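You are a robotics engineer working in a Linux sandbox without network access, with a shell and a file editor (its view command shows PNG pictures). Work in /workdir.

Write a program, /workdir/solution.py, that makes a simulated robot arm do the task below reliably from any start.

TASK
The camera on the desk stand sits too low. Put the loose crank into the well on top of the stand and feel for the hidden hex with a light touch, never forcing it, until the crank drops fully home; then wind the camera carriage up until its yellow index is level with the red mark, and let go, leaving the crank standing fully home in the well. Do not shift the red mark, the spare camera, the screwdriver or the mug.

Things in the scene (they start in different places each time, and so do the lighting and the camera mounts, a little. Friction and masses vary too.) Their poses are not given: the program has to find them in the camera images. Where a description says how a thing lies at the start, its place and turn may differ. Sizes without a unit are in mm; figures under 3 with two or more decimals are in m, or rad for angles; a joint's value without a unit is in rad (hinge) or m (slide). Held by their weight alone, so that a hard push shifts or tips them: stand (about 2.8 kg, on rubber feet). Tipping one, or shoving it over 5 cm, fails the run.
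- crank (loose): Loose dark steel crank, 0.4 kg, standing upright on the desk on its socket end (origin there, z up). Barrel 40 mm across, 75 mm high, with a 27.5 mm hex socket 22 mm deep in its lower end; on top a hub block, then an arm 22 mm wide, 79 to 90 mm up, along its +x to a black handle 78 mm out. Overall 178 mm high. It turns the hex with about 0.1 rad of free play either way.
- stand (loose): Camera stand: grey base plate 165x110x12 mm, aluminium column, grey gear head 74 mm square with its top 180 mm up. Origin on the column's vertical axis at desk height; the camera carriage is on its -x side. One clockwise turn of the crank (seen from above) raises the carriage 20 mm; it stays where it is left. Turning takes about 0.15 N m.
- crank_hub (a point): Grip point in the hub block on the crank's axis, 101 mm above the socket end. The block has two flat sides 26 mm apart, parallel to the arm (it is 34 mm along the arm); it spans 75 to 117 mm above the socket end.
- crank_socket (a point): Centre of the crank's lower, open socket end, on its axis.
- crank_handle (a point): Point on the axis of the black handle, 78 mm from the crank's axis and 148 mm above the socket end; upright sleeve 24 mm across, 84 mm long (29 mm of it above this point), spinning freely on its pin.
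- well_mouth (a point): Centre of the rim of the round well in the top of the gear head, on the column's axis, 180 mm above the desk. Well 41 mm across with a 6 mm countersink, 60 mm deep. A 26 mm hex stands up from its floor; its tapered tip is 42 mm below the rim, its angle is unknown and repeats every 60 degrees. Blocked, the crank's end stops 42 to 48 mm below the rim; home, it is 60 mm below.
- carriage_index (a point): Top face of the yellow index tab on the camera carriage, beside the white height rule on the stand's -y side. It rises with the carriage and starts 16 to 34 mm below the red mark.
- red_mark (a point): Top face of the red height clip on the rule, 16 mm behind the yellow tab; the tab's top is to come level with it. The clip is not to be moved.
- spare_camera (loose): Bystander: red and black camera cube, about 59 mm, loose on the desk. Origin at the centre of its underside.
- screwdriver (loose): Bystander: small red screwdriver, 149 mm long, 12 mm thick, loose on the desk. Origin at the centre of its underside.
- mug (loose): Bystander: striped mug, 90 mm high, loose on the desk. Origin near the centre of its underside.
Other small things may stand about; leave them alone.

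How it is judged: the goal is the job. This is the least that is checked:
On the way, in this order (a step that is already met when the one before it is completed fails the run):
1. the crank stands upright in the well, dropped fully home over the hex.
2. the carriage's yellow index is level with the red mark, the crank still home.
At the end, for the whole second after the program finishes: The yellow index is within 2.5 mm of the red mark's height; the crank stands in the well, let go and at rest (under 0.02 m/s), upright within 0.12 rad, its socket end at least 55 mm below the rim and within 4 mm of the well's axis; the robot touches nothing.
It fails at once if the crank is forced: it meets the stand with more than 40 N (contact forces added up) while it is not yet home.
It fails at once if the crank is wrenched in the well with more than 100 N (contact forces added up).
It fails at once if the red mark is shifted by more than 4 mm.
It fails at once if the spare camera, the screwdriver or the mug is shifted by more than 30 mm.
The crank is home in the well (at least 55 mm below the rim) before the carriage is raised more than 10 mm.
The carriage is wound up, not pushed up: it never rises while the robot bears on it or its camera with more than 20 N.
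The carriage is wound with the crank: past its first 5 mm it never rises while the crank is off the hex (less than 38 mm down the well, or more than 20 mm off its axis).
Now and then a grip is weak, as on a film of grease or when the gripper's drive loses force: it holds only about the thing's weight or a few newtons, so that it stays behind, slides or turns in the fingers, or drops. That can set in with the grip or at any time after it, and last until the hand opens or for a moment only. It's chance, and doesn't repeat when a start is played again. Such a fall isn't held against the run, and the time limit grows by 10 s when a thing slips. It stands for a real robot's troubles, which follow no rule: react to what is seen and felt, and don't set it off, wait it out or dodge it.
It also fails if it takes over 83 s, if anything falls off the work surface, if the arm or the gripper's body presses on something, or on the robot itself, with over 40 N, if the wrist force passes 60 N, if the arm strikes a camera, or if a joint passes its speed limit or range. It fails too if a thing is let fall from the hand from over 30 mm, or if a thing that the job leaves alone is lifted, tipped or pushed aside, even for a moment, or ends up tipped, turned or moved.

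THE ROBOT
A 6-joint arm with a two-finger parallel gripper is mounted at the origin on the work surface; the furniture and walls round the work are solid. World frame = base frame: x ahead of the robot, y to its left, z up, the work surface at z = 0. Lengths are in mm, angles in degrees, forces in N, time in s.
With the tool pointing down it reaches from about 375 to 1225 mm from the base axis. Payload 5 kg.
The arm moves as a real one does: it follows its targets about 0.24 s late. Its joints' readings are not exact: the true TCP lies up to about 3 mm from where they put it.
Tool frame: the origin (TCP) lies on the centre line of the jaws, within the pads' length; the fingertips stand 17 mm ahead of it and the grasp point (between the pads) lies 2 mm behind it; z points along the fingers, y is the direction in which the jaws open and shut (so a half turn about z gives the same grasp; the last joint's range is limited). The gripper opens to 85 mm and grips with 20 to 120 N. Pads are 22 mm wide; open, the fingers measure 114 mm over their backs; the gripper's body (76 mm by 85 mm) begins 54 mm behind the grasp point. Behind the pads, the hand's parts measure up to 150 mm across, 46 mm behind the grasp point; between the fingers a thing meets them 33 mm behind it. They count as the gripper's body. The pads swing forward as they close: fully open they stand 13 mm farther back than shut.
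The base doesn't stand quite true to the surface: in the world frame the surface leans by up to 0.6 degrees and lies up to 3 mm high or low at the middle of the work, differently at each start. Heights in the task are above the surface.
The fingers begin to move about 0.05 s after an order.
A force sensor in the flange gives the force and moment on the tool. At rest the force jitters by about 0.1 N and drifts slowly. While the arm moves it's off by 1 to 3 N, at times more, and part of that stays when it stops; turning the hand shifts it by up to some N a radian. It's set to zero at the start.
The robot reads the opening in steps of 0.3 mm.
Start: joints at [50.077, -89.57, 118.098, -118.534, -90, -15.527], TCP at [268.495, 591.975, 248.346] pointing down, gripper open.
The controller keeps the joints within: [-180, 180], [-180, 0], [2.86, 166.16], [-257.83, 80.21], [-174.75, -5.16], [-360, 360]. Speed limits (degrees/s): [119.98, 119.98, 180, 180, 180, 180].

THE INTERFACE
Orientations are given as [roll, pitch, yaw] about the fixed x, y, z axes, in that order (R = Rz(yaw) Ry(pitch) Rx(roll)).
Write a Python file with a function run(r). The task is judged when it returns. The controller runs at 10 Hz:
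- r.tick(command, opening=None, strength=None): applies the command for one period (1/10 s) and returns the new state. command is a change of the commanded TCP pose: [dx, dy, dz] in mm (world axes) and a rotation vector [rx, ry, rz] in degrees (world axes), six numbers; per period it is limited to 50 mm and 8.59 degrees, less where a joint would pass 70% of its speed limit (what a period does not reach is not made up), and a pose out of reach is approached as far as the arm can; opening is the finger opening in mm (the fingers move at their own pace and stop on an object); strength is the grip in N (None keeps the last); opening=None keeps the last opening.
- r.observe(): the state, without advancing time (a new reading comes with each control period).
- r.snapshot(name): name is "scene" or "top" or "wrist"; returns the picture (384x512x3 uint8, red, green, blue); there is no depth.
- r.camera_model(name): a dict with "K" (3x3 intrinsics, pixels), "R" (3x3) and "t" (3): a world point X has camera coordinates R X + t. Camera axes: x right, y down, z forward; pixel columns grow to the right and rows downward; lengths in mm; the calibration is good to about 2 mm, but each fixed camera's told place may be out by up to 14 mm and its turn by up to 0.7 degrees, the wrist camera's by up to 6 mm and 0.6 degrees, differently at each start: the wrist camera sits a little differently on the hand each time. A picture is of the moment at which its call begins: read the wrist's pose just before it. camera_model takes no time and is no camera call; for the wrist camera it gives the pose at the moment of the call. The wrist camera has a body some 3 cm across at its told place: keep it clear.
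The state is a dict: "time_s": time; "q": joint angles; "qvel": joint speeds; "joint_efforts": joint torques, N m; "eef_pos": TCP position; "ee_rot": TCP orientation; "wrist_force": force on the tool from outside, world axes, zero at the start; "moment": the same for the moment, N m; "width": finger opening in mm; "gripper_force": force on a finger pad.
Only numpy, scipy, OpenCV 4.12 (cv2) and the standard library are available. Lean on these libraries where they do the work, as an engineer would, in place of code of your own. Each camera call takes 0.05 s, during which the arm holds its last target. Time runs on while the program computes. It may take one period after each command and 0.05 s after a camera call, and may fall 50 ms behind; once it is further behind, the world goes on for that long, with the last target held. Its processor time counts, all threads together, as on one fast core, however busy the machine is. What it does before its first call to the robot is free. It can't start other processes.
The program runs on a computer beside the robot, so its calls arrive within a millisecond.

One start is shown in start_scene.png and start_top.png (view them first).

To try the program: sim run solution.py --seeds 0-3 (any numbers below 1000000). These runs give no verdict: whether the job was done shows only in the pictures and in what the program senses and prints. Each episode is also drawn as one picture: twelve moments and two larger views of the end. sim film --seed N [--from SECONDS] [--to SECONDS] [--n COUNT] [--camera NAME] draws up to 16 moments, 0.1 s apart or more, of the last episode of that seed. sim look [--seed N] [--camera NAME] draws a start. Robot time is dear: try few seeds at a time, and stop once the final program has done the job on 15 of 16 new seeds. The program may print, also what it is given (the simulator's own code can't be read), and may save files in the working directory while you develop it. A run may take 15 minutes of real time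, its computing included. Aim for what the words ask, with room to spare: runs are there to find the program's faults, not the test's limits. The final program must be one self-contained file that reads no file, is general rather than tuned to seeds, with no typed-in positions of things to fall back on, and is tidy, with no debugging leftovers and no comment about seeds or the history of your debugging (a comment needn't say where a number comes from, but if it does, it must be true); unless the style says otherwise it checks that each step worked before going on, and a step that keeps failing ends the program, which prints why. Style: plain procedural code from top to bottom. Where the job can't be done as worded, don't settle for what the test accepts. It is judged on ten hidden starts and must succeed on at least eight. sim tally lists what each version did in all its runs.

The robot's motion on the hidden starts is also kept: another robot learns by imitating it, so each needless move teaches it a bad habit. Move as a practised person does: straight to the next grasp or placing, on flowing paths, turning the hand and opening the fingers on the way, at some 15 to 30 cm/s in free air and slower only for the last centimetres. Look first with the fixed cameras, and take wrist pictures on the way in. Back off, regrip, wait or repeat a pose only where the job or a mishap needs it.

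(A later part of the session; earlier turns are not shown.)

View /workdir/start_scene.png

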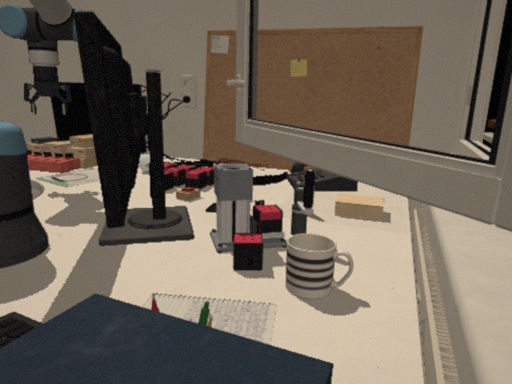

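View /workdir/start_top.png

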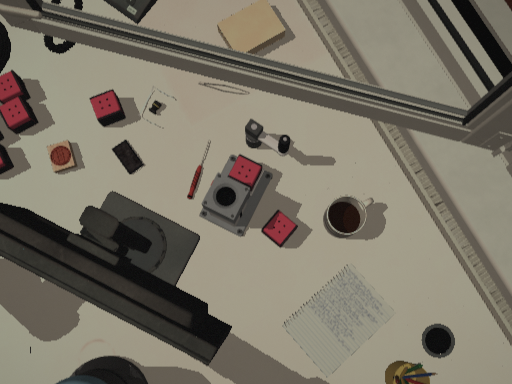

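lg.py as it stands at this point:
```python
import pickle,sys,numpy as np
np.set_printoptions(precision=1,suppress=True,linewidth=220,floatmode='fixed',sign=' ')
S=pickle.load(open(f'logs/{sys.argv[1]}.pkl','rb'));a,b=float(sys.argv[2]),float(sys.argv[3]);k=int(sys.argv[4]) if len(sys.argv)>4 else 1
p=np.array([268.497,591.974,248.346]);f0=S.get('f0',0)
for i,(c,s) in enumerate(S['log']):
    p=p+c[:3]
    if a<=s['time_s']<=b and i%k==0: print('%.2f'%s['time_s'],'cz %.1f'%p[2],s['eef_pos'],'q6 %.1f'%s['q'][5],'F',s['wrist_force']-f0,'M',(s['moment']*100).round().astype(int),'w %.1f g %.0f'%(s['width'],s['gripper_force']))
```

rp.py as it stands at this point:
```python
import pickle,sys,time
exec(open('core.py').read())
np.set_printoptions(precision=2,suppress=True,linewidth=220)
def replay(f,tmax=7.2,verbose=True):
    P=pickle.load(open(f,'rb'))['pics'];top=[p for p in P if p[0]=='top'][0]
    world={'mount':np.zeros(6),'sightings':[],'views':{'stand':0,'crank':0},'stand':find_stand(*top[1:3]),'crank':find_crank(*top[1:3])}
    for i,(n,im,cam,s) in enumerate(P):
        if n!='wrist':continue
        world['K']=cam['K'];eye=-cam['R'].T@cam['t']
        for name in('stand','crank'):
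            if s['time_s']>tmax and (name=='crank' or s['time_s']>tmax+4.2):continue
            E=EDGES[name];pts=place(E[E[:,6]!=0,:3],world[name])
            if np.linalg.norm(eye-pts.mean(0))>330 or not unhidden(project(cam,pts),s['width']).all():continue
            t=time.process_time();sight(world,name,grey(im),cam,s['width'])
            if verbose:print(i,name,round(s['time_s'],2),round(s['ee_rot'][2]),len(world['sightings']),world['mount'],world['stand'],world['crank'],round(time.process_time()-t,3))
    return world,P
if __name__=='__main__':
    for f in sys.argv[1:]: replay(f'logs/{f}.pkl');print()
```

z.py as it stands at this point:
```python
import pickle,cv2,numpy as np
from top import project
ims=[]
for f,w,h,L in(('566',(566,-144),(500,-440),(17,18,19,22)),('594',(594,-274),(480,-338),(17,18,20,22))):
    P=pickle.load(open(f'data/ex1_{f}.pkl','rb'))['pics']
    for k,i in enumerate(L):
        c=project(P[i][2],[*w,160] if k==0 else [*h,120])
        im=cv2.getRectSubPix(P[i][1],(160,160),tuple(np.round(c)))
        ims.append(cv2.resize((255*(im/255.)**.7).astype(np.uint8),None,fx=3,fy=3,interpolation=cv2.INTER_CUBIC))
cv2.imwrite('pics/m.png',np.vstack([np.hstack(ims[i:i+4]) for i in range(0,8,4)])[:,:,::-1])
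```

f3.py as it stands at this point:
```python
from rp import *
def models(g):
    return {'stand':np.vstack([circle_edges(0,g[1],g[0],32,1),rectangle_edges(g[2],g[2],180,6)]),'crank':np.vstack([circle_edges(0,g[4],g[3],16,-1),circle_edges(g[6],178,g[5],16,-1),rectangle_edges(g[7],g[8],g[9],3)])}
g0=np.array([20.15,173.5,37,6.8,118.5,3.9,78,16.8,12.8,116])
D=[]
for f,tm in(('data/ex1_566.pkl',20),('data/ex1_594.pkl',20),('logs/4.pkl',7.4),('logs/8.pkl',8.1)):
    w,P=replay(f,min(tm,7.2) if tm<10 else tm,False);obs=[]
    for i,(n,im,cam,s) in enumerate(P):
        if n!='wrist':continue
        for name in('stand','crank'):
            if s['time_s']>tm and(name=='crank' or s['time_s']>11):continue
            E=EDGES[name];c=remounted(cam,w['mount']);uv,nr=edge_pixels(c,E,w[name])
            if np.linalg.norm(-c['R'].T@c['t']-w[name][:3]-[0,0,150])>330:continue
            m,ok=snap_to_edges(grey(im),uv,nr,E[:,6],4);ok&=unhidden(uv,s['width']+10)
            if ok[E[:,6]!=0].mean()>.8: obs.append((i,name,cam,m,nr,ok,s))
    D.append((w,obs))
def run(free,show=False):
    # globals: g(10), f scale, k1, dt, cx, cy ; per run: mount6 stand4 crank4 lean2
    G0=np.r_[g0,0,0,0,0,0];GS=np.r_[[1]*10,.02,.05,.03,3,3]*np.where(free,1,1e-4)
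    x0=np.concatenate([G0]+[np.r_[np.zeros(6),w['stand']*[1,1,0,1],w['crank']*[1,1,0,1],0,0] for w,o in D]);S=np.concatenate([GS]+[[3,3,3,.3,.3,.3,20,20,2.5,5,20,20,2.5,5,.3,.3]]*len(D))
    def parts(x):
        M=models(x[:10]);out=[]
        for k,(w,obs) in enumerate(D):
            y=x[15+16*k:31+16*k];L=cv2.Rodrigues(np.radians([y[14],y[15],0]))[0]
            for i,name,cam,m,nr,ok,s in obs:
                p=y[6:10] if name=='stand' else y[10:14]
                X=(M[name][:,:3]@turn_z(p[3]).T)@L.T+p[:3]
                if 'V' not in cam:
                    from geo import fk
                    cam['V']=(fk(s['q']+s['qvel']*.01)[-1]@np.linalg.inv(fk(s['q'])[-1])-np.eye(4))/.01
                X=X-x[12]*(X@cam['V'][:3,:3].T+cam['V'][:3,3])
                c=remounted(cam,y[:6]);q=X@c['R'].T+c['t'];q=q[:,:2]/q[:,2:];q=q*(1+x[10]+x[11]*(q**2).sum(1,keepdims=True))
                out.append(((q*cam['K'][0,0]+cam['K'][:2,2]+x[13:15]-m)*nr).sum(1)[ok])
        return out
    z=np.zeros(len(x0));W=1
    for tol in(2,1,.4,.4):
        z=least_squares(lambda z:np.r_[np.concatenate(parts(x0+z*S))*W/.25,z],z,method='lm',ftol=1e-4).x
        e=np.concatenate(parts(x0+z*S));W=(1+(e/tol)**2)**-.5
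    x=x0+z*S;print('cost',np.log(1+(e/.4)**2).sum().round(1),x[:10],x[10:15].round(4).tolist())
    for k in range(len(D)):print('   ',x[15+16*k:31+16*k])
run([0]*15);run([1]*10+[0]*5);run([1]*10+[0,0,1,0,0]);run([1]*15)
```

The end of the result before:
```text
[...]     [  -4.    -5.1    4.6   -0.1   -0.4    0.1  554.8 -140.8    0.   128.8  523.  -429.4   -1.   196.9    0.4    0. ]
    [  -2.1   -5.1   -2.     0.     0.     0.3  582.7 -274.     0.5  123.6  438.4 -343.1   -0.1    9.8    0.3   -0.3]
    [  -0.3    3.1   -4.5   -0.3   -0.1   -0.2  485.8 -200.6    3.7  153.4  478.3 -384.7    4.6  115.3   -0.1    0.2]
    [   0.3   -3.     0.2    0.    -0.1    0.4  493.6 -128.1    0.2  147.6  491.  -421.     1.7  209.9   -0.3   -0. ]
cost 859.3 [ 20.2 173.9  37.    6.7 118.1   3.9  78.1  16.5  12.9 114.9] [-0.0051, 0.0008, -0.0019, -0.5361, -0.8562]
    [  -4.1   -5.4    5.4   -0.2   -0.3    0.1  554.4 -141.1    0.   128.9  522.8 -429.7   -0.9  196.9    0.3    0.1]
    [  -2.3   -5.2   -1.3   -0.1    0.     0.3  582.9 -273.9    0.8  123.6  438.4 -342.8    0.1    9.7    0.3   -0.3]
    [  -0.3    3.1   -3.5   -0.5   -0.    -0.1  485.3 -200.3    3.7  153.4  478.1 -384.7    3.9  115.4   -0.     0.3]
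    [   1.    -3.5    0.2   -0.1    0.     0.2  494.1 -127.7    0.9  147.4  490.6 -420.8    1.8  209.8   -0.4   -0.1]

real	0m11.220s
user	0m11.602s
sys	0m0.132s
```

```bash
cd /workdir; python3 lg.py 8 7.9 9.6 2; python3 lg.py 8 17.6 21 1; python3 lg.py 4 17.2 19.4 1; cat > z.py <<'E'
from rp import *
for f,L in(('4',[19,20,21,22,23,24,27,29,31]),('8',[21,22,23,24,25,26])):
    P=pickle.load(open(f'logs/{f}.pkl','rb'))['pics']
    for i in L:
        g=grey(P[i][1]);o=[]
        for c,r in(((365,84),22),((293,267),13)):
            c=np.array(c,float)
            for reach in(14,6,2,2):
                n=ring(1,32)[:,:2];m,ok=snap_to_edges(g,c+n*r,n,-np.ones(32),min(reach,r/2))
                e=cv2.fitEllipse(np.float32(m[ok]));c=np.array(e[0]);r=np.mean(e[1])/2
            o+=[*c,r]
        print(f,i,P[i][3]['time_s'],np.array(o))
E
python3 z.py
```

```text
7.95 cz 104.4 [ 492.8 -421.0  106.1] q6 -265.6 F [ 0.5  0.1  4.1] M [  0   0  16] w 52.1 g 0
8.20 cz 104.4 [ 492.8 -421.0  104.6] q6 -265.6 F [ 0.3 -0.7  4.6] M [-1  0 15] w 31.2 g 0
8.40 cz 104.4 [ 492.9 -421.1  104.7] q6 -265.6 F [-0.1  0.9  7.7] M [ 24  16  15] w 24.8 g 79
8.60 cz 104.4 [ 492.9 -421.1  104.6] q6 -265.6 F [ 0.1  0.8  7.4] M [ 17   3  16] w 24.8 g 80
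8.85 cz 106.1 [ 492.9 -421.1  104.6] q6 -265.6 F [ 0.7  0.3  5.1] M [-7 -8 18] w 25.0 g 69
9.05 cz 121.1 [ 492.6 -420.7  106.8] q6 -265.6 F [ 0.7  0.3 -0.9] M [-2  3 17] w 25.0 g 64
9.25 cz 154.4 [ 492.6 -420.7  120.8] q6 -265.6 F [-1.2  2.6 -2.0] M [ 1 -1 19] w 24.5 g 85
9.45 cz 194.4 [ 492.8 -421.0  150.4] q6 -265.6 F [-0.8  0.3 -2.2] M [ 1 -3 17] w 24.5 g 85
17.60 cz 242.0 [ 493.6 -128.9  242.9] q6 -244.1 F [-1.8  2.7  0.7] M [ 78  50  18] w 24.5 g 85
17.70 cz 241.4 [ 493.6 -128.9  242.4] q6 -244.1 F [-2.4  3.6  2.4] M [ 91  80  17] w 24.5 g 85
17.80 cz 240.8 [ 493.7 -128.9  241.9] q6 -244.1 F [-3.4  3.6  5.1] M [ 115  127   17] w 24.5 g 86
17.90 cz 240.7 [ 493.7 -128.9  241.4] q6 -244.1 F [-4.6  4.4  9.6] M [ 145  182   18] w 24.5 g 86
18.00 cz 241.1 [ 493.8 -128.9  241.2] q6 -243.5 F [-5.3  5.2 12.1] M [ 167  219   23] w 24.5 g 86
18.10 cz 241.6 [ 493.7 -128.9  241.1] q6 -242.2 F [-5.3  4.6 11.9] M [ 156  228   23] w 24.5 g 86
18.20 cz 242.1 [ 493.6 -128.8  241.1] q6 -240.5 F [-4.3  3.0  8.8] M [ 119  202   23] w 24.5 g 86
18.30 cz 242.4 [ 493.5 -128.8  241.3] q6 -238.6 F [-2.7  2.3  5.4] M [  84  162   21] w 24.5 g 86
18.40 cz 242.3 [ 493.4 -128.7  241.6] q6 -236.7 F [-1.5  1.2  3.2] M [  58  117   20] w 24.5 g 85
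18.50 cz 242.0 [ 493.4 -128.7  241.8] q6 -234.7 F [-1.4  0.8  3.3] M [ 49  84  18] w 24.5 g 85
18.60 cz 241.8 [ 493.4 -128.7  241.8] q6 -232.7 F [-0.6  0.9  2.8] M [ 52  75  19] w 24.5 g 85
18.70 cz 241.4 [ 493.4 -128.6  241.7] q6 -230.7 F [-1.0  0.6  3.2] M [ 66  83  18] w 24.5 g 85
18.80 cz 241.2 [ 493.4 -128.6  241.5] q6 -228.7 F [-1.6  1.2  4.6] M [ 82  99  19] w 24.5 g 85
18.90 cz 241.0 [ 493.4 -128.6  241.3] q6 -226.8 F [-2.0  1.2  5.4] M [ 101  119   20] w 24.5 g 85
19.00 cz 241.0 [ 493.4 -128.6  241.1] q6 -224.8 F [-2.9  1.2  7.5] M [ 118  135   20] w 24.5 g 86
19.10 cz 241.1 [ 493.4 -128.6  241.0] q6 -222.8 F [-3.7  0.7  7.9] M [ 130  138   20] w 24.5 g 86
19.20 cz 241.3 [ 493.4 -128.6  240.9] q6 -220.8 F [-3.1  1.5  6.2] M [ 133  130   21] w 24.5 g 86
19.30 cz 241.3 [ 493.3 -128.6  240.9] q6 -218.8 F [-1.8  0.6  4.0] M [ 120  117   21] w 24.5 g 85
19.40 cz 241.1 [ 493.2 -128.5  240.8] q6 -216.8 F [-1.5  0.2  4.6] M [ 105  108   22] w 24.5 g 85
19.50 cz 241.0 [ 493.2 -128.5  240.8] q6 -214.8 F [-2.2  1.1  3.6] M [ 125  123   23] w 24.5 g 85
19.60 cz 240.7 [ 493.2 -128.5  240.7] q6 -212.8 F [-3.3  1.9  4.8] M [ 133  142   25] w 24.5 g 85
19.70 cz 240.6 [ 493.2 -128.5  240.6] q6 -210.8 F [-4.3  1.9  6.7] M [ 156  167   25] w 24.5 g 86
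19.80 cz 240.7 [ 493.2 -128.5  240.6] q6 -208.8 F [-3.6  1.3  8.8] M [ 187  170   25] w 24.5 g 86
19.90 cz 241.0 [ 493.2 -128.5  240.6] q6 -206.8 F [-5.3  1.5 11.7] M [ 203  192   26] w 24.5 g 86
20.00 cz 241.5 [ 493.2 -128.5  240.7] q6 -204.8 F [-4.7  1.7  9.8] M [ 214  192   25] w 24.5 g 86
20.10 cz 241.8 [ 493.1 -128.5  240.9] q6 -202.8 F [-3.9  0.6  9.4] M [ 201  176   24] w 24.5 g 86
20.20 cz 242.2 [ 493.0 -128.5  241.1] q6 -200.8 F [-3.6 -0.3  6.7] M [ 187  145   24] w 24.5 g 86
20.30 cz 242.3 [ 492.9 -128.4  241.4] q6 -198.8 F [-2.5 -1.0  5.5] M [ 175  111   21] w 24.5 g 85
20.40 cz 242.2 [ 492.9 -128.4  241.6] q6 -196.8 F [-1.9 -2.0  4.2] M [ 175   85   21] w 24.5 g 85
20.50 cz 242.0 [ 492.9 -128.4  241.7] q6 -194.8 F [-3.4 -0.3  4.4] M [ 179   71   20] w 24.5 g 85
20.60 cz 241.9 [ 492.9 -128.4  241.8] q6 -192.8 F [-1.4 -0.2  4.1] M [ 194   70   21] w 24.5 g 85
20.70 cz 241.7 [ 492.9 -128.4  241.7] q6 -190.8 F [-1.7  0.2  5.2] M [ 208   73   22] w 24.5 g 85
20.80 cz 241.6 [ 492.9 -128.4  241.6] q6 -188.8 F [-3.0 -0.1  6.4] M [ 223   78   20] w 24.5 g 85
20.90 cz 241.6 [ 492.9 -128.4  241.5] q6 -186.8 F [-2.0  0.8  7.4] M [ 237   85   22] w 24.5 g 86
21.00 cz 241.8 [ 492.9 -128.4  241.5] q6 -184.8 F [-3.4 -0.8  7.5] M [ 248   85   20] w 24.5 g 86
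17.20 cz 236.5 [ 483.8 -199.9  237.7] q6 -241.9 F [-1.0 -1.9  2.9] M [-44  -2  -7] w 25.0 g 79
17.30 cz 235.9 [ 483.9 -200.0  237.3] q6 -241.9 F [-1.5 -2.0  4.6] M [-58  19  -7] w 25.0 g 79
17.40 cz 235.8 [ 483.9 -200.2  236.9] q6 -241.8 F [-1.3 -2.5  7.3] M [-74  45  -6] w 25.0 g 80
17.50 cz 235.9 [ 484.0 -200.3  236.6] q6 -241.2 F [-1.4 -2.1  9.6] M [-77  64  -6] w 25.0 g 80
17.60 cz 236.2 [ 484.1 -200.4  236.5] q6 -239.9 F [-2.3 -3.3 10.1] M [-101   76   -2] w 25.0 g 80
17.70 cz 236.7 [ 484.0 -200.4  236.5] q6 -238.2 F [-2.1 -3.3  8.5] M [-119   82   -1] w 25.0 g 80
17.80 cz 236.9 [ 484.0 -200.4  236.6] q6 -236.4 F [-2.6 -4.0  7.6] M [-118   74   -3] w 25.0 g 80
17.90 cz 237.1 [ 483.9 -200.3  236.8] q6 -234.5 F [-2.3 -2.9  4.4] M [-107   57   -4] w 25.0 g 80
18.00 cz 236.9 [ 483.8 -200.3  236.9] q6 -232.5 F [-1.9 -3.4  3.3] M [-94  46  -4] w 25.0 g 80
18.10 cz 236.6 [ 483.8 -200.3  236.9] q6 -230.5 F [-1.2 -4.0  4.0] M [-80  36  -5] w 25.0 g 80
18.20 cz 236.4 [ 483.8 -200.3  236.9] q6 -228.5 F [-1.9 -4.4  4.3] M [-73  44  -4] w 25.0 g 80
18.30 cz 236.3 [ 483.8 -200.3  236.7] q6 -226.5 F [-3.0 -4.5  3.5] M [-62  58  -4] w 25.0 g 80
18.40 cz 236.0 [ 483.8 -200.4  236.6] q6 -224.5 F [-3.7 -3.4  6.7] M [-47  73  -3] w 25.0 g 80
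18.50 cz 236.1 [ 483.8 -200.5  236.5] q6 -222.5 F [-3.9 -2.7  7.6] M [-26  91  -3] w 25.0 g 80
18.60 cz 236.2 [ 483.8 -200.5  236.4] q6 -220.5 F [-4.0 -2.4  8.2] M [-7 96 -3] w 25.0 g 80
18.70 cz 236.5 [ 483.7 -200.5  236.3] q6 -218.5 F [-4.3 -1.9  7.5] M [ 1 88 -2] w 25.0 g 80
18.80 cz 236.6 [ 483.7 -200.5  236.3] q6 -216.5 F [-3.0 -2.4  5.2] M [ 4 62 -2] w 25.0 g 80
18.90 cz 236.5 [ 483.6 -200.4  236.4] q6 -214.5 F [-2.6 -3.7  4.6] M [ 0 36 -4] w 25.0 g 79
19.00 cz 236.4 [ 483.5 -200.4  236.3] q6 -212.6 F [-1.8 -2.8  2.2] M [-9 11 -4] w 25.0 g 79
19.10 cz 236.0 [ 483.4 -200.4  236.2] q6 -210.6 F [-1.2 -2.8  0.2] M [-1  4 -3] w 25.0 g 79
19.20 cz 235.4 [ 483.3 -200.3  236.0] q6 -209.2 F [-1.5 -2.6 -0.3] M [10 -7 -4] w 25.0 g 79
19.30 cz 234.8 [ 483.3 -200.3  235.6] q6 -208.5 F [-0.7 -2.6 -0.4] M [ 12 -12  -4] w 25.0 g 79
19.40 cz 234.2 [ 483.3 -200.3  235.1] q6 -208.2 F [-1.7 -2.2  0.5] M [ 17 -12  -3] w 25.0 g 79
4 19 7.35 [367.35  87.19  21.39 297.62 268.12  12.95]
4 20 8.1 [365.19  84.75  22.16 295.44 269.58  13.13]
4 21 9.05 [364.69  84.03  22.15 295.37 269.55  13.16]
4 22 10.2 [364.63  83.89  22.1  295.44 269.51  13.15]
4 23 11.65 [364.71  84.03  22.   295.46 269.47  13.16]
4 24 21.9 [364.78  84.42  22.17 295.41 269.55  13.16]
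4 27 22.85 [364.07  86.25  22.28 295.45 269.61  13.16]
4 29 24.15 [365.12  88.6   22.29 295.42 269.68  13.11]
4 31 25.45 [366.37  88.85  22.24 295.47 269.67  13.16]
8 21 7.95 [365.12  88.47  21.71 294.72 267.89  13.19]
8 22 8.7 [354.21  84.44  22.39 290.73 268.89  13.38]
8 23 9.65 [366.12  84.07  27.77 290.34 266.35  13.34]
8 24 10.9 [369.75  83.31  37.25 290.39 266.36  13.34]
8 25 12.35 [363.33  84.58  29.9  290.33 266.39  13.34]
Traceback (most recent call last):
  File "/workdir/z.py", line 10, in <module>
    e=cv2.fitEllipse(np.float32(m[ok]));c=np.array(e[0]);r=np.mean(e[1])/2
cv2.error: OpenCV(4.12.0) /io/opencv/modules/imgproc/src/shapedescr.cpp:361: error: (-201:Incorrect size of input array) There should be at least 5 points to fit the ellipse in function 'fitEllipseNoDirect'
```

```bash
cd /workdir; cat > z.py <<'E'
from rp import *
ims=[]
for f,i,m in(('data/ex1_566.pkl',3,[-4,-4.9,3.5,-.1,-.45,0]),('logs/8.pkl',10,[.3,-3.3,.2,0,-.1,.3])):
    n,im,cam,s=pickle.load(open(f,'rb'))['pics'][i];c=remounted(cam,np.array(m))
    R=Rotation.from_euler('xyz',s['ee_rot'],degrees=True).as_matrix()
    n,_,c0,s0=pickle.load(open('data/ex1_566.pkl','rb'))['pics'][2]
    d=pickle.load(open('data/s0.pkl','rb'));s0=d['s'];c0={k:np.array(v) for k,v in d['wrist'][1].items()}
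    R=Rotation.from_euler('xyz',s0['ee_rot'],degrees=True).as_matrix();c=remounted(c0,np.array(m))
    big=cv2.resize((255*(im[225:325,160:460]/255.)**.55).astype(np.uint8),None,fx=6,fy=6,interpolation=cv2.INTER_CUBIC)
    for y in(-42.7,42.7,-50,50):
      for x in(-11,11):
        for z in(4,-33):
            p=(project(c,R@[x,y,z]+s0['eef_pos'])-[160,225])*6+2.5;cv2.circle(big,tuple(p.round().astype(int)),3,(0,255,0),-1)
    ims.append(big);print(s['width'])
cv2.imwrite('pics/m.png',np.vstack(ims)[:,:,::-1])
E
python3 z.py
```

View /workdir/pics/m.png

```text
85.39799999999998
85.39799999999998
```

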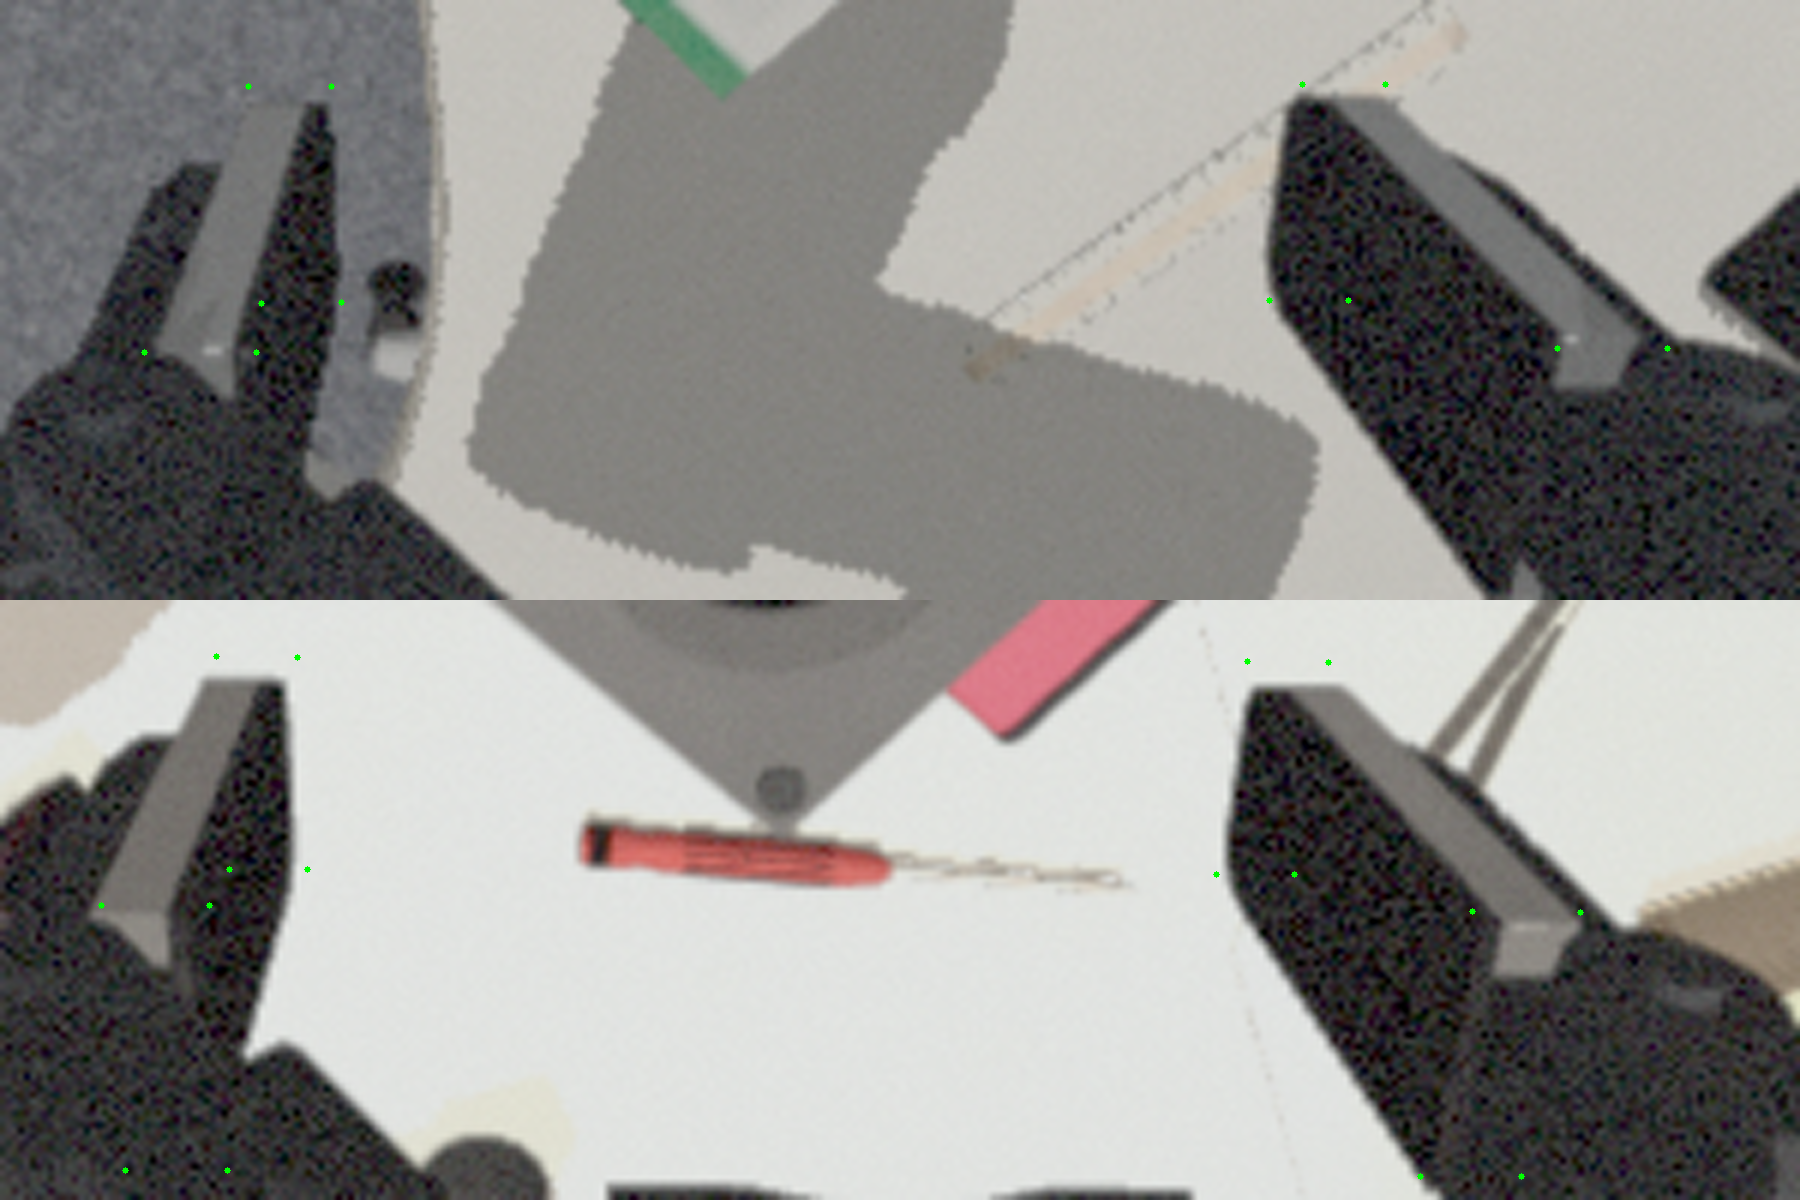

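```bash
cd /workdir; cat > f4.py <<'E'
from rp import *
def line_edges(a,b,n,pol):
    a,b=np.array(a,float),np.array(b,float)
    return np.array([[*(a+s*(b-a)),*(b-a)/np.linalg.norm(b-a),pol] for s in np.linspace(0,1,n)])
def hand(g):
    y,z,x=g;return np.vstack([np.vstack([line_edges((-7,s*y,z),(7,s*y,z),6,0),line_edges((x,s*(y+2),z),(x,s*(y+5),z),5,0),line_edges((-x,s*y,z-6),(-x,s*y,z-20),4,0)]) for s in(-1,1)])
def models(g):
    return {'hand':hand(g[10:13]),'stand':np.vstack([circle_edges(0,g[1],g[0],32,1),rectangle_edges(g[2],g[2],180,6)]),'crank':np.vstack([circle_edges(0,g[4],g[3],16,-1),circle_edges(78,178,g[5],16,-1),rectangle_edges(g[7],g[8],g[9],3)])}
g0=np.array([20.2,173.8,37,6.7,117.8,3.85,78,16.5,12.9,114.7,42.7,1,11])
d=pickle.load(open('data/s0.pkl','rb'));s0=d['s'];c0={k:np.array(v) for k,v in d['wrist'][1].items()}
R=Rotation.from_euler('xyz',s0['ee_rot'],degrees=True).as_matrix();ct=dict(K=c0['K'],R=c0['R']@R,t=c0['R']@s0['eef_pos']+c0['t'])
D=[]
for f,tm in(('data/ex1_566.pkl',20),('data/ex1_594.pkl',20),('logs/4.pkl',7.4),('logs/8.pkl',8.1)):
    w,P=replay(f,min(tm,7.2) if tm<10 else tm,False);obs=[];nh=0
    for i,(n,im,cam,s) in enumerate(P):
        if n!='wrist':continue
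        if s['time_s']>3 and nh<4:
            nh+=1;E=hand(g0[10:]);c=remounted(ct,w['mount']);p=best_shift(grey(im),c,E,np.zeros(4),4.5);uv,nr=edge_pixels(c,E,p);m,ok=snap_to_edges(grey(im),uv,nr,E[:,6],3);obs.append((i,'hand',ct,m,nr,ok,s))
        for name in('stand','crank'):
            if s['time_s']>tm and(name=='crank' or s['time_s']>11):continue
            E=EDGES[name];c=remounted(cam,w['mount']);uv,nr=edge_pixels(c,E,w[name])
            if np.linalg.norm(-c['R'].T@c['t']-w[name][:3]-[0,0,150])>330:continue
            m,ok=snap_to_edges(grey(im),uv,nr,E[:,6],4);ok&=unhidden(uv,s['width']+10)
            if ok[E[:,6]!=0].mean()>.8: obs.append((i,name,cam,m,nr,ok,s))
    D.append((w,obs))
def run(GS):
    x0=np.concatenate([g0]+[np.r_[np.zeros(6),w['stand']*[1,1,0,1],w['crank']*[1,1,0,1],0,0] for w,o in D]);S=np.concatenate([GS]+[[3,3,3,.3,.3,.3,20,20,2.5,5,20,20,2.5,5,.3,.3]]*len(D))
    def parts(x):
        M=models(x[:13]);out=[]
        for k,(w,obs) in enumerate(D):
            y=x[13+16*k:29+16*k];L=cv2.Rodrigues(np.radians([y[14],y[15],0]))[0]
            for i,name,cam,m,nr,ok,s in obs:
                p=y[6:10] if name=='stand' else y[10:14]
                X=(M[name][:,:3]@turn_z(p[3]).T)@L.T+p[:3] if name!='hand' else M[name][:,:3]
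                out.append(((project(remounted(cam,y[:6]),X)-m)*nr).sum(1)[ok])
        return out
    z=np.zeros(len(x0));W=1
    for tol in(2,1,.4,.4):
        z=least_squares(lambda z:np.r_[np.concatenate(parts(x0+z*S))*W/.25,z],z,method='lm',ftol=1e-4).x
        e=np.concatenate(parts(x0+z*S));W=(1+(e/tol)**2)**-.5
    x=x0+z*S;print('cost',np.log(1+(e/.4)**2).sum().round(1),x[:13])
    for k in range(len(D)):print('   ',x[13+16*k:29+16*k])
    for o,e in zip([o for w,ob in D for o in ob],parts(x)):
        if o[1]=='hand' and o[0]%4==0:print(e.round(1))
run(np.r_[[1]*10,1,3,1]);run(np.r_[[1]*10,.01,3,1])
E
python3 f4.py
```

```text
cost 1083.1 [ 20.18 173.82  36.95   6.72 117.98   3.83  78.    16.45  12.86 114.84  42.2    1.56   9.96]
    [  -3.46   -4.51    1.7    -0.07   -0.49   -0.2   554.92 -140.82    3.24  128.67  522.44 -428.96    2.17  196.75    0.36    0.15]
    [  -0.41   -5.58   -1.68    0.16    0.39    0.28  582.25 -273.99    0.5   123.54  437.98 -343.35   -0.01   10.05    0.36   -0.11]
    [  -0.73    2.2    -3.7    -0.34   -0.13   -0.23  485.23 -199.94    2.53  153.38  477.56 -384.07    3.58  115.25    0.04    0.16]
    [   1.36   -2.88    1.4    -0.04   -0.05    0.28  492.74 -128.     -0.52  147.53  489.81 -420.19    0.88  209.54   -0.21    0.45]
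[ 0.2  0.   0.2  0.  -0.2 -0.1  0.1  0.1  0.1  0.1  0.1  0.  -0.  -2.2  0.2 -0.2 -0.1 -0.  -0.  -0.   0.  -0.1 -0.1 -0. ]
[ 0.4  0.2  0.2 -0.1 -0.2 -0.1 -0.1 -0.1 -0.2 -0.2 -0.1 -0.1  0.2  0.  -0.4 -0.6  0.2  0.   0.5  0.3  0.  -0.2 -0.3 -0.2 -0.1  0.1  0.1  0.2]
[ 0.1 -0.2  0.1 -0.  -0.1 -0.1  0.1  0.1  0.1  0.1  0.1  0.1  0.1  0.1 -2.1  0.1  0.1  0.2  0.2  0.2 -0.2 -0.1 -0.2 -0.2]
[ 0.4  0.1 -0.  -0.3 -0.3 -0.  -0.1 -0.2 -0.2 -0.1 -0.1 -0.3 -0.3 -0.3 -0.4 -0.5  0.2 -0.   0.2  0.1 -0.  -0.2 -0.2 -0.2 -0.2 -0.1  0.1  0.1  0.1 -0. ]
cost 1128.7 [ 20.23 173.78  37.03   6.73 117.85   3.83  78.    16.46  12.88 114.71  42.68   1.32  10.07]
    [  -3.67   -5.2     0.09    0.08   -0.47   -0.21  555.44 -140.93    4.15  128.65  522.65 -429.51    3.53  196.85    0.26   -0.12]
    [  -0.96   -6.5    -3.18    0.41    0.27    0.31  582.7  -274.43    1.66  123.57  438.26 -343.75    1.21    9.92    0.15   -0.29]
    [  -1.01    1.97   -4.85   -0.32   -0.15   -0.27  485.07 -199.83    3.29  153.36  477.2  -383.98    4.64  115.25   -0.05    0.15]
    [   1.41   -3.33   -0.31    0.02    0.02    0.21  492.97 -127.67    0.46  147.46  489.61 -420.71    2.35  209.52   -0.26    0.29]
[ 0.2 -0.   0.1  0.  -0.2 -0.2  0.1  0.1  0.1  0.1  0.1  0.  -0.  -2.2  0.2 -0.1 -0.1 -0.  -0.1 -0.  -0.1 -0.2 -0.1 -0.1]
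[ 0.4  0.1  0.1 -0.1 -0.2 -0.1 -0.  -0.1 -0.1 -0.2 -0.1 -0.1  0.2  0.  -0.4 -0.6  0.2  0.   0.5  0.4  0.1 -0.3 -0.3 -0.2 -0.1  0.   0.1  0.2]
[-0.1 -0.3 -0.  -0.1 -0.2 -0.3  0.1  0.   0.   0.   0.   0.2  0.1  0.2 -2.   0.   0.   0.1  0.1  0.1 -0.7 -0.6 -0.7 -0.7]
[ 0.4 -0.  -0.1 -0.4 -0.4 -0.1 -0.2 -0.2 -0.2 -0.2 -0.2 -0.3 -0.2 -0.2 -0.4 -0.5  0.2 -0.   0.3  0.1  0.  -0.4 -0.4 -0.4 -0.3 -0.3 -0.   0.  -0.  -0.1]
```

```bash
cd /workdir; cat > mk.py <<'E'
from rp import *
import itertools
FIT={'data/ex1_566.pkl':([-3.46,-4.51,1.7,-0.07,-0.49,-0.2],[554.92,-140.82,3.24,128.67],[9,10,11,12,13,14,15,19]),'data/ex1_594.pkl':([-0.41,-5.58,-1.68,0.16,0.39,0.28],[582.25,-273.99,0.5,123.54],[11,12,13,14,15,16]),
'logs/4.pkl':([-0.73,2.2,-3.7,-0.34,-0.13,-0.23],[485.23,-199.94,2.53,153.38],range(2,11)),'logs/8.pkl':([1.36,-2.88,1.4,-0.04,-0.05,0.28],[492.74,-128.,-0.52,147.53],range(2,11))}
V={}
for f,(m,st,L) in FIT.items():
    P=pickle.load(open(f,'rb'))['pics'];st=np.array(st);V[f]=[]
    for i in L:
        c=remounted(P[i][2],np.array(m));V[f].append((P[i][1],dict(K=c['K'],R=c['R']@turn_z(st[3]),t=c['t']+c['R']@st[:3])))
if __name__=='__main__':
    ims=[]
    for f,L in(('logs/4.pkl',(3,5,6,8)),('logs/8.pkl',(3,5,7,8))):
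        for i in L:
            im,c=V[f][i];print(-c['R'].T@c['t']);p=np.round(project(c,[-25,-45,70]))
            ims.append(cv2.resize((255*(cv2.getRectSubPix(im,(61,61),tuple(p))/255.)**.7).astype(np.uint8),None,fx=8,fy=8,interpolation=cv2.INTER_CUBIC))
    cv2.imwrite('pics/m.png',np.vstack([np.hstack(ims[i:i+4]) for i in(0,4)])[:,:,::-1])
E
python3 mk.py
```

View /workdir/pics/m.png

```text
[  20.44 -288.02  303.01]
[  24.69 -245.45  310.7 ]
[  58.56 -146.12  348.06]
[ 70.42 -48.85 372.7 ]
[  38.29 -277.57  299.41]
[  38.26 -236.83  307.11]
[ 69.81 -85.6  362.17]
[ 69.41 -38.78 370.64]
```

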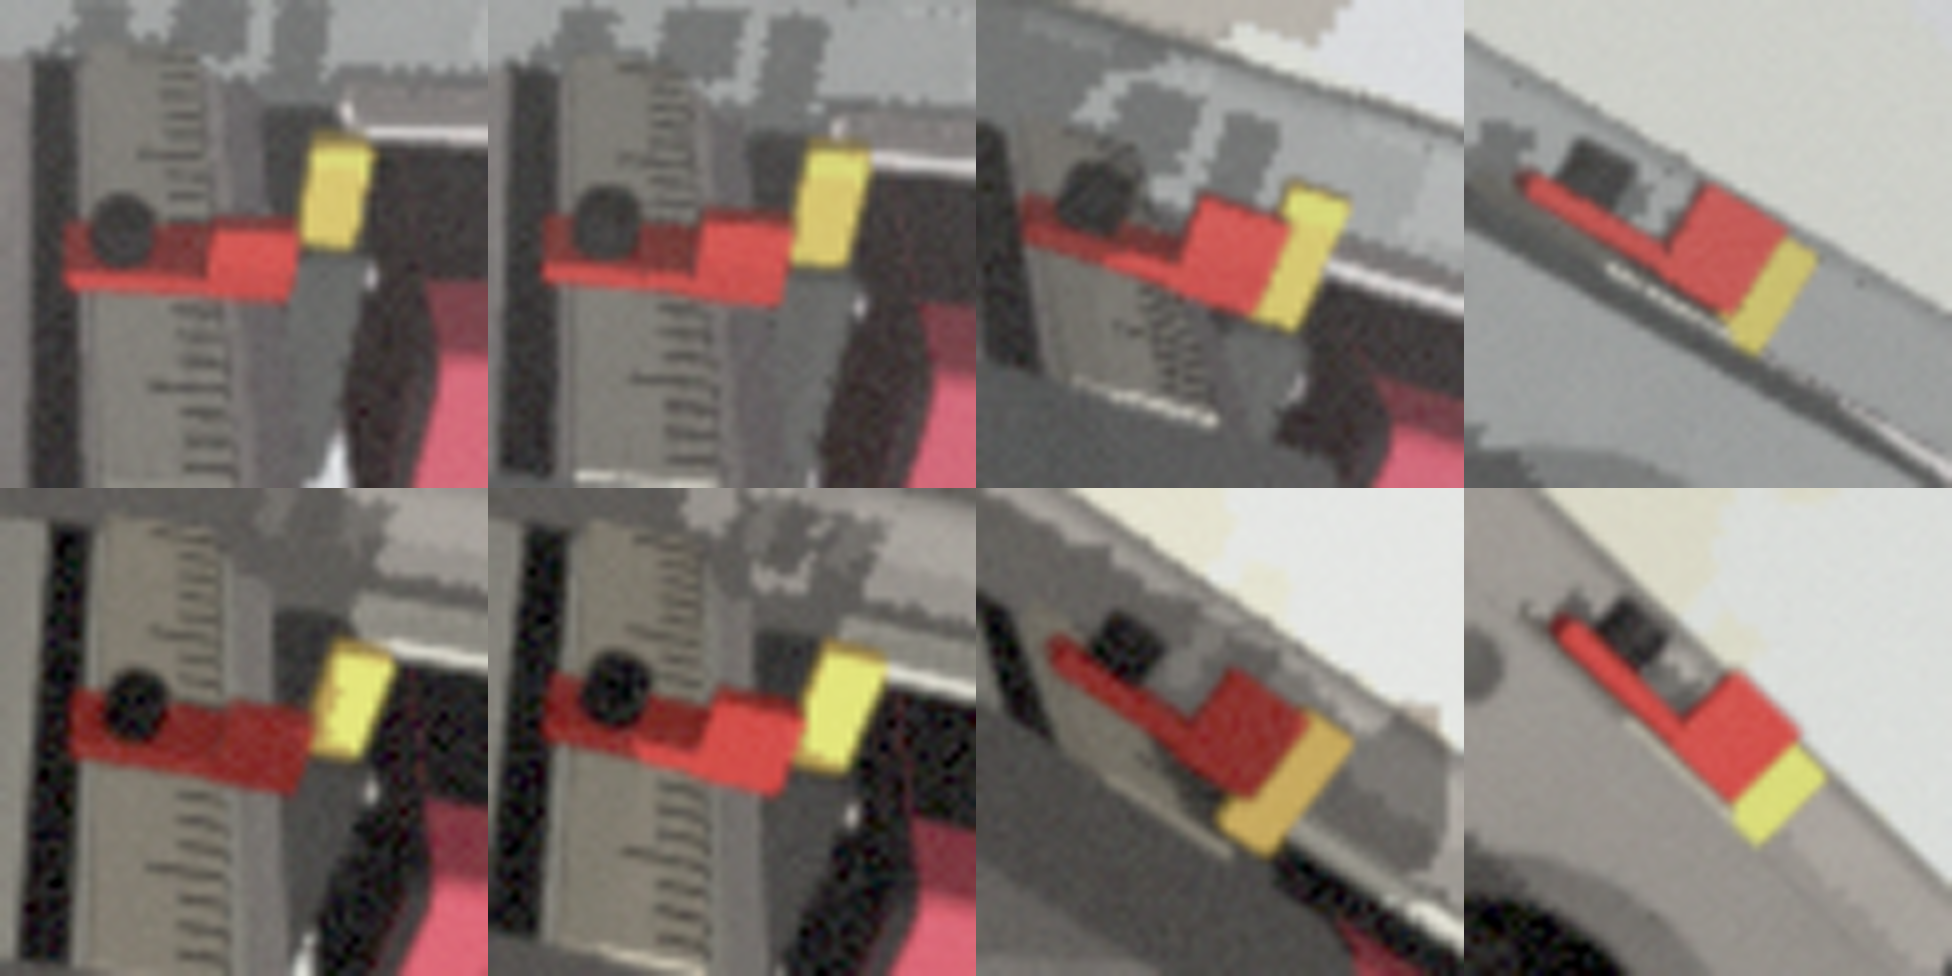

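```bash
cd /workdir; cat > mk2.py <<'E'
from mk import *
from scipy.special import expit
def cover(pix,grid,soft):
    h=pix[cv2.convexHull(np.float32(pix),returnPoints=False)[:,0]];e=np.roll(h,-1,0)-h;n=e[:,::-1]*[-1,1]/np.linalg.norm(e,axis=1,keepdims=True)
    return expit((n@grid.T-(n*h).sum(1)[:,None])/soft).prod(0)
def layers(c,g,zt,zc,dx,grid):
    B=[((g[0],g[1]),(g[2],g[3]),(zt,zt-g[4])),((g[5],g[10]),(g[11],g[8]),(zc,zc-g[12])),((g[13]-4.5,g[13]+4.5),(-50,-42),(zc-1,zc-9)),((g[5],g[6]),(g[7],g[8]),(zc,zc-g[9]))]
    L=[]
    for x,y,z in B:
        p=project(c,np.array([(a+dx,b,h) for h in z for a in x for b in y]));w=cover(p,grid,g[14]);t=cover(p[:4],grid,g[14])
        L=[l*(1-w) for l in L]+[t,w-t]
    return np.column_stack([L[0],L[1],L[2]+L[6],L[3]+L[7],L[4]+L[5],np.ones(len(grid))])
g0=np.array([-47,-36,-53,-35,3,-32,-19,-53,-39,3,4,-42,9,-5,.45])
Z0={'data/ex1_566.pkl':(56,76),'data/ex1_594.pkl':(53,79),'logs/4.pkl':None,'logs/8.pkl':None}
data=[]
for f in V:
    if Z0[f] is None:
        im,c=V[f][3];F=im.astype(np.float32);z=np.arange(20,120.);s=lambda ch,x:sample(ch,project(c,np.stack([0*z+x,0*z-46,z],1))[None])[0]
        a=s(F[...,1]-F[...,2],-41);b=s(F[...,0]-F[...,1],-26);cen=lambda a:(z*(a>.6*a.max())).sum()/(a>.6*a.max()).sum();Z0[f]=(cen(a),cen(b));print(f,Z0[f])
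    zt,zc=Z0[f]
    for im,c in V[f]:
        eye=-c['R'].T@c['t']
        if eye[1]>-40:continue
        m=np.zeros(im.shape[:2],np.uint8)
        for bx in(((-47,-36),(-53,-35),(zt,zt-3)),((-32,4),(-53,-39),(zc,zc-4))):
            cv2.fillConvexPoly(m,cv2.convexHull(project(c,list(itertools.product(*bx))).round().astype(np.int32)),1)
        v,u=np.nonzero(cv2.dilate(m,np.ones((7,7))));F=im[v,u].astype(float)
        data.append((f,c,np.stack([u,v],1).astype(float),np.stack([F[:,0]-F[:,1],F[:,1]-F[:,2]],1),eye))
def vres(d,g,zt,zc,dx):
    A=layers(d[1],g,zt,zc,dx,d[2]);return (A@np.linalg.solve(A.T@A+.05*np.eye(6),A.T@d[3])-d[3]).ravel()
K=list(V)
def res(x):
    return np.concatenate([vres(d,x[:15],*x[15+3*K.index(d[0]):18+3*K.index(d[0])]) for d in data]+[(x[:15]-g0)*5,x[17::3]*60])
x=np.r_[g0,np.concatenate([[*Z0[f],0] for f in K])]
x=least_squares(res,x,loss='soft_l1',f_scale=10,max_nfev=25).x;print(x[:15]);print(x[15:].reshape(-1,3),np.diff(x[15:].reshape(-1,3)[:,:2]).ravel())
for d in data:
    t=time.process_time();s=least_squares(lambda y:vres(d,x[:15],*y),[*Z0[d[0]],0.1],method='lm',ftol=1e-3);print(d[0],d[4].round(),s.x,(s.x[1]-s.x[0]).round(2),s.fun.std().round(1),round(time.process_time()-t,3))
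E
python3 mk2.py
```

```text
logs/4.pkl (np.float64(59.5), np.float64(75.0))
logs/8.pkl (np.float64(60.5), np.float64(73.0))
[-47.   -37.67 -51.5  -30.21   3.94 -33.18 -19.64 -52.38 -38.38   3.59   2.38 -42.    11.02  -5.92   0.43]
[[55.34 74.97 -0.8 ]
 [56.23 81.55  1.17]
 [55.45 74.8   0.2 ]
 [55.93 73.74 -1.55]] [19.63 25.32 19.34 17.81]
data/ex1_566.pkl [ 221. -205.  376.] [55.03 74.72 -1.22] 19.69 3.9 0.032
data/ex1_566.pkl [ 184. -180.  355.] [54.99 74.75 -1.01] 19.76 4.1 0.032
data/ex1_566.pkl [ 181. -182.  322.] [54.87 74.7  -0.91] 19.83 4.5 0.034
data/ex1_566.pkl [ 190. -195.  249.] [55.46 75.03 -0.82] 19.57 6.5 0.03
data/ex1_566.pkl [ 190. -195.  247.] [55.52 75.18 -0.73] 19.66 6.9 0.032
data/ex1_566.pkl [ 165. -160.  286.] [55.21 74.93 -0.69] 19.72 5.1 0.045
data/ex1_566.pkl [110. -71. 361.] [53.7  72.2  -1.61] 18.5 5.2 0.032
data/ex1_594.pkl [ 217. -147.  358.] [57.58 82.98  2.25] 25.4 6.4 0.034
data/ex1_594.pkl [ 214. -148.  327.] [57.   82.14  1.71] 25.14 7.1 0.048
data/ex1_594.pkl [ 225. -161.  253.] [56.3  81.36  1.3 ] 25.06 8.0 0.047
data/ex1_594.pkl [ 225. -161.  252.] [56.28 81.4   1.2 ] 25.12 7.7 0.047
data/ex1_594.pkl [ 192. -135.  291.] [56.38 81.56  1.14] 25.19 5.6 0.01
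data/ex1_594.pkl [119. -63. 367.] [61.59 86.3   3.18] 24.71 5.1 0.008
logs/4.pkl [  56. -360.  322.] [55.72 74.79 -0.14] 19.07 4.7 0.014
logs/4.pkl [  38. -332.  311.] [55.16 74.82 -0.08] 19.66 5.1 0.017
logs/4.pkl [  26. -309.  305.] [55.56 74.9  -0.02] 19.35 5.0 0.017
logs/4.pkl [  20. -288.  303.] [55.52 74.75  0.06] 19.23 4.8 0.018
logs/4.pkl [  20. -267.  305.] [55.77 74.8   0.25] 19.03 5.0 0.018
logs/4.pkl [  25. -245.  311.] [55.84 74.8   0.28] 18.96 4.7 0.017
logs/4.pkl [  59. -146.  348.] [55.13 74.62  0.29] 19.49 7.1 0.013
logs/4.pkl [ 71. -96. 364.] [55.38 75.24  0.49] 19.86 4.5 0.011
logs/4.pkl [ 70. -49. 373.] [51.59 70.48 -0.91] 18.89 8.0 0.009
logs/8.pkl [  83. -339.  321.] [57.   74.67 -2.08] 17.67 5.3 0.013
logs/8.pkl [  61. -316.  309.] [56.53 74.36 -1.94] 17.82 5.6 0.013
logs/8.pkl [  46. -296.  302.] [56.22 74.16 -1.85] 17.95 6.7 0.014
logs/8.pkl [  38. -278.  299.] [56.03 73.61 -1.83] 17.59 6.4 0.014
logs/8.pkl [  36. -258.  301.] [55.57 73.21 -1.52] 17.64 9.3 0.014
logs/8.pkl [  38. -237.  307.] [55.61 73.22 -1.32] 17.61 7.8 0.015
logs/8.pkl [  62. -135.  346.] [54.71 70.9  -1.68] 16.18 4.0 0.011
logs/8.pkl [ 70. -86. 362.] [49.83 65.96 -3.62] 16.13 4.4 0.011
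```

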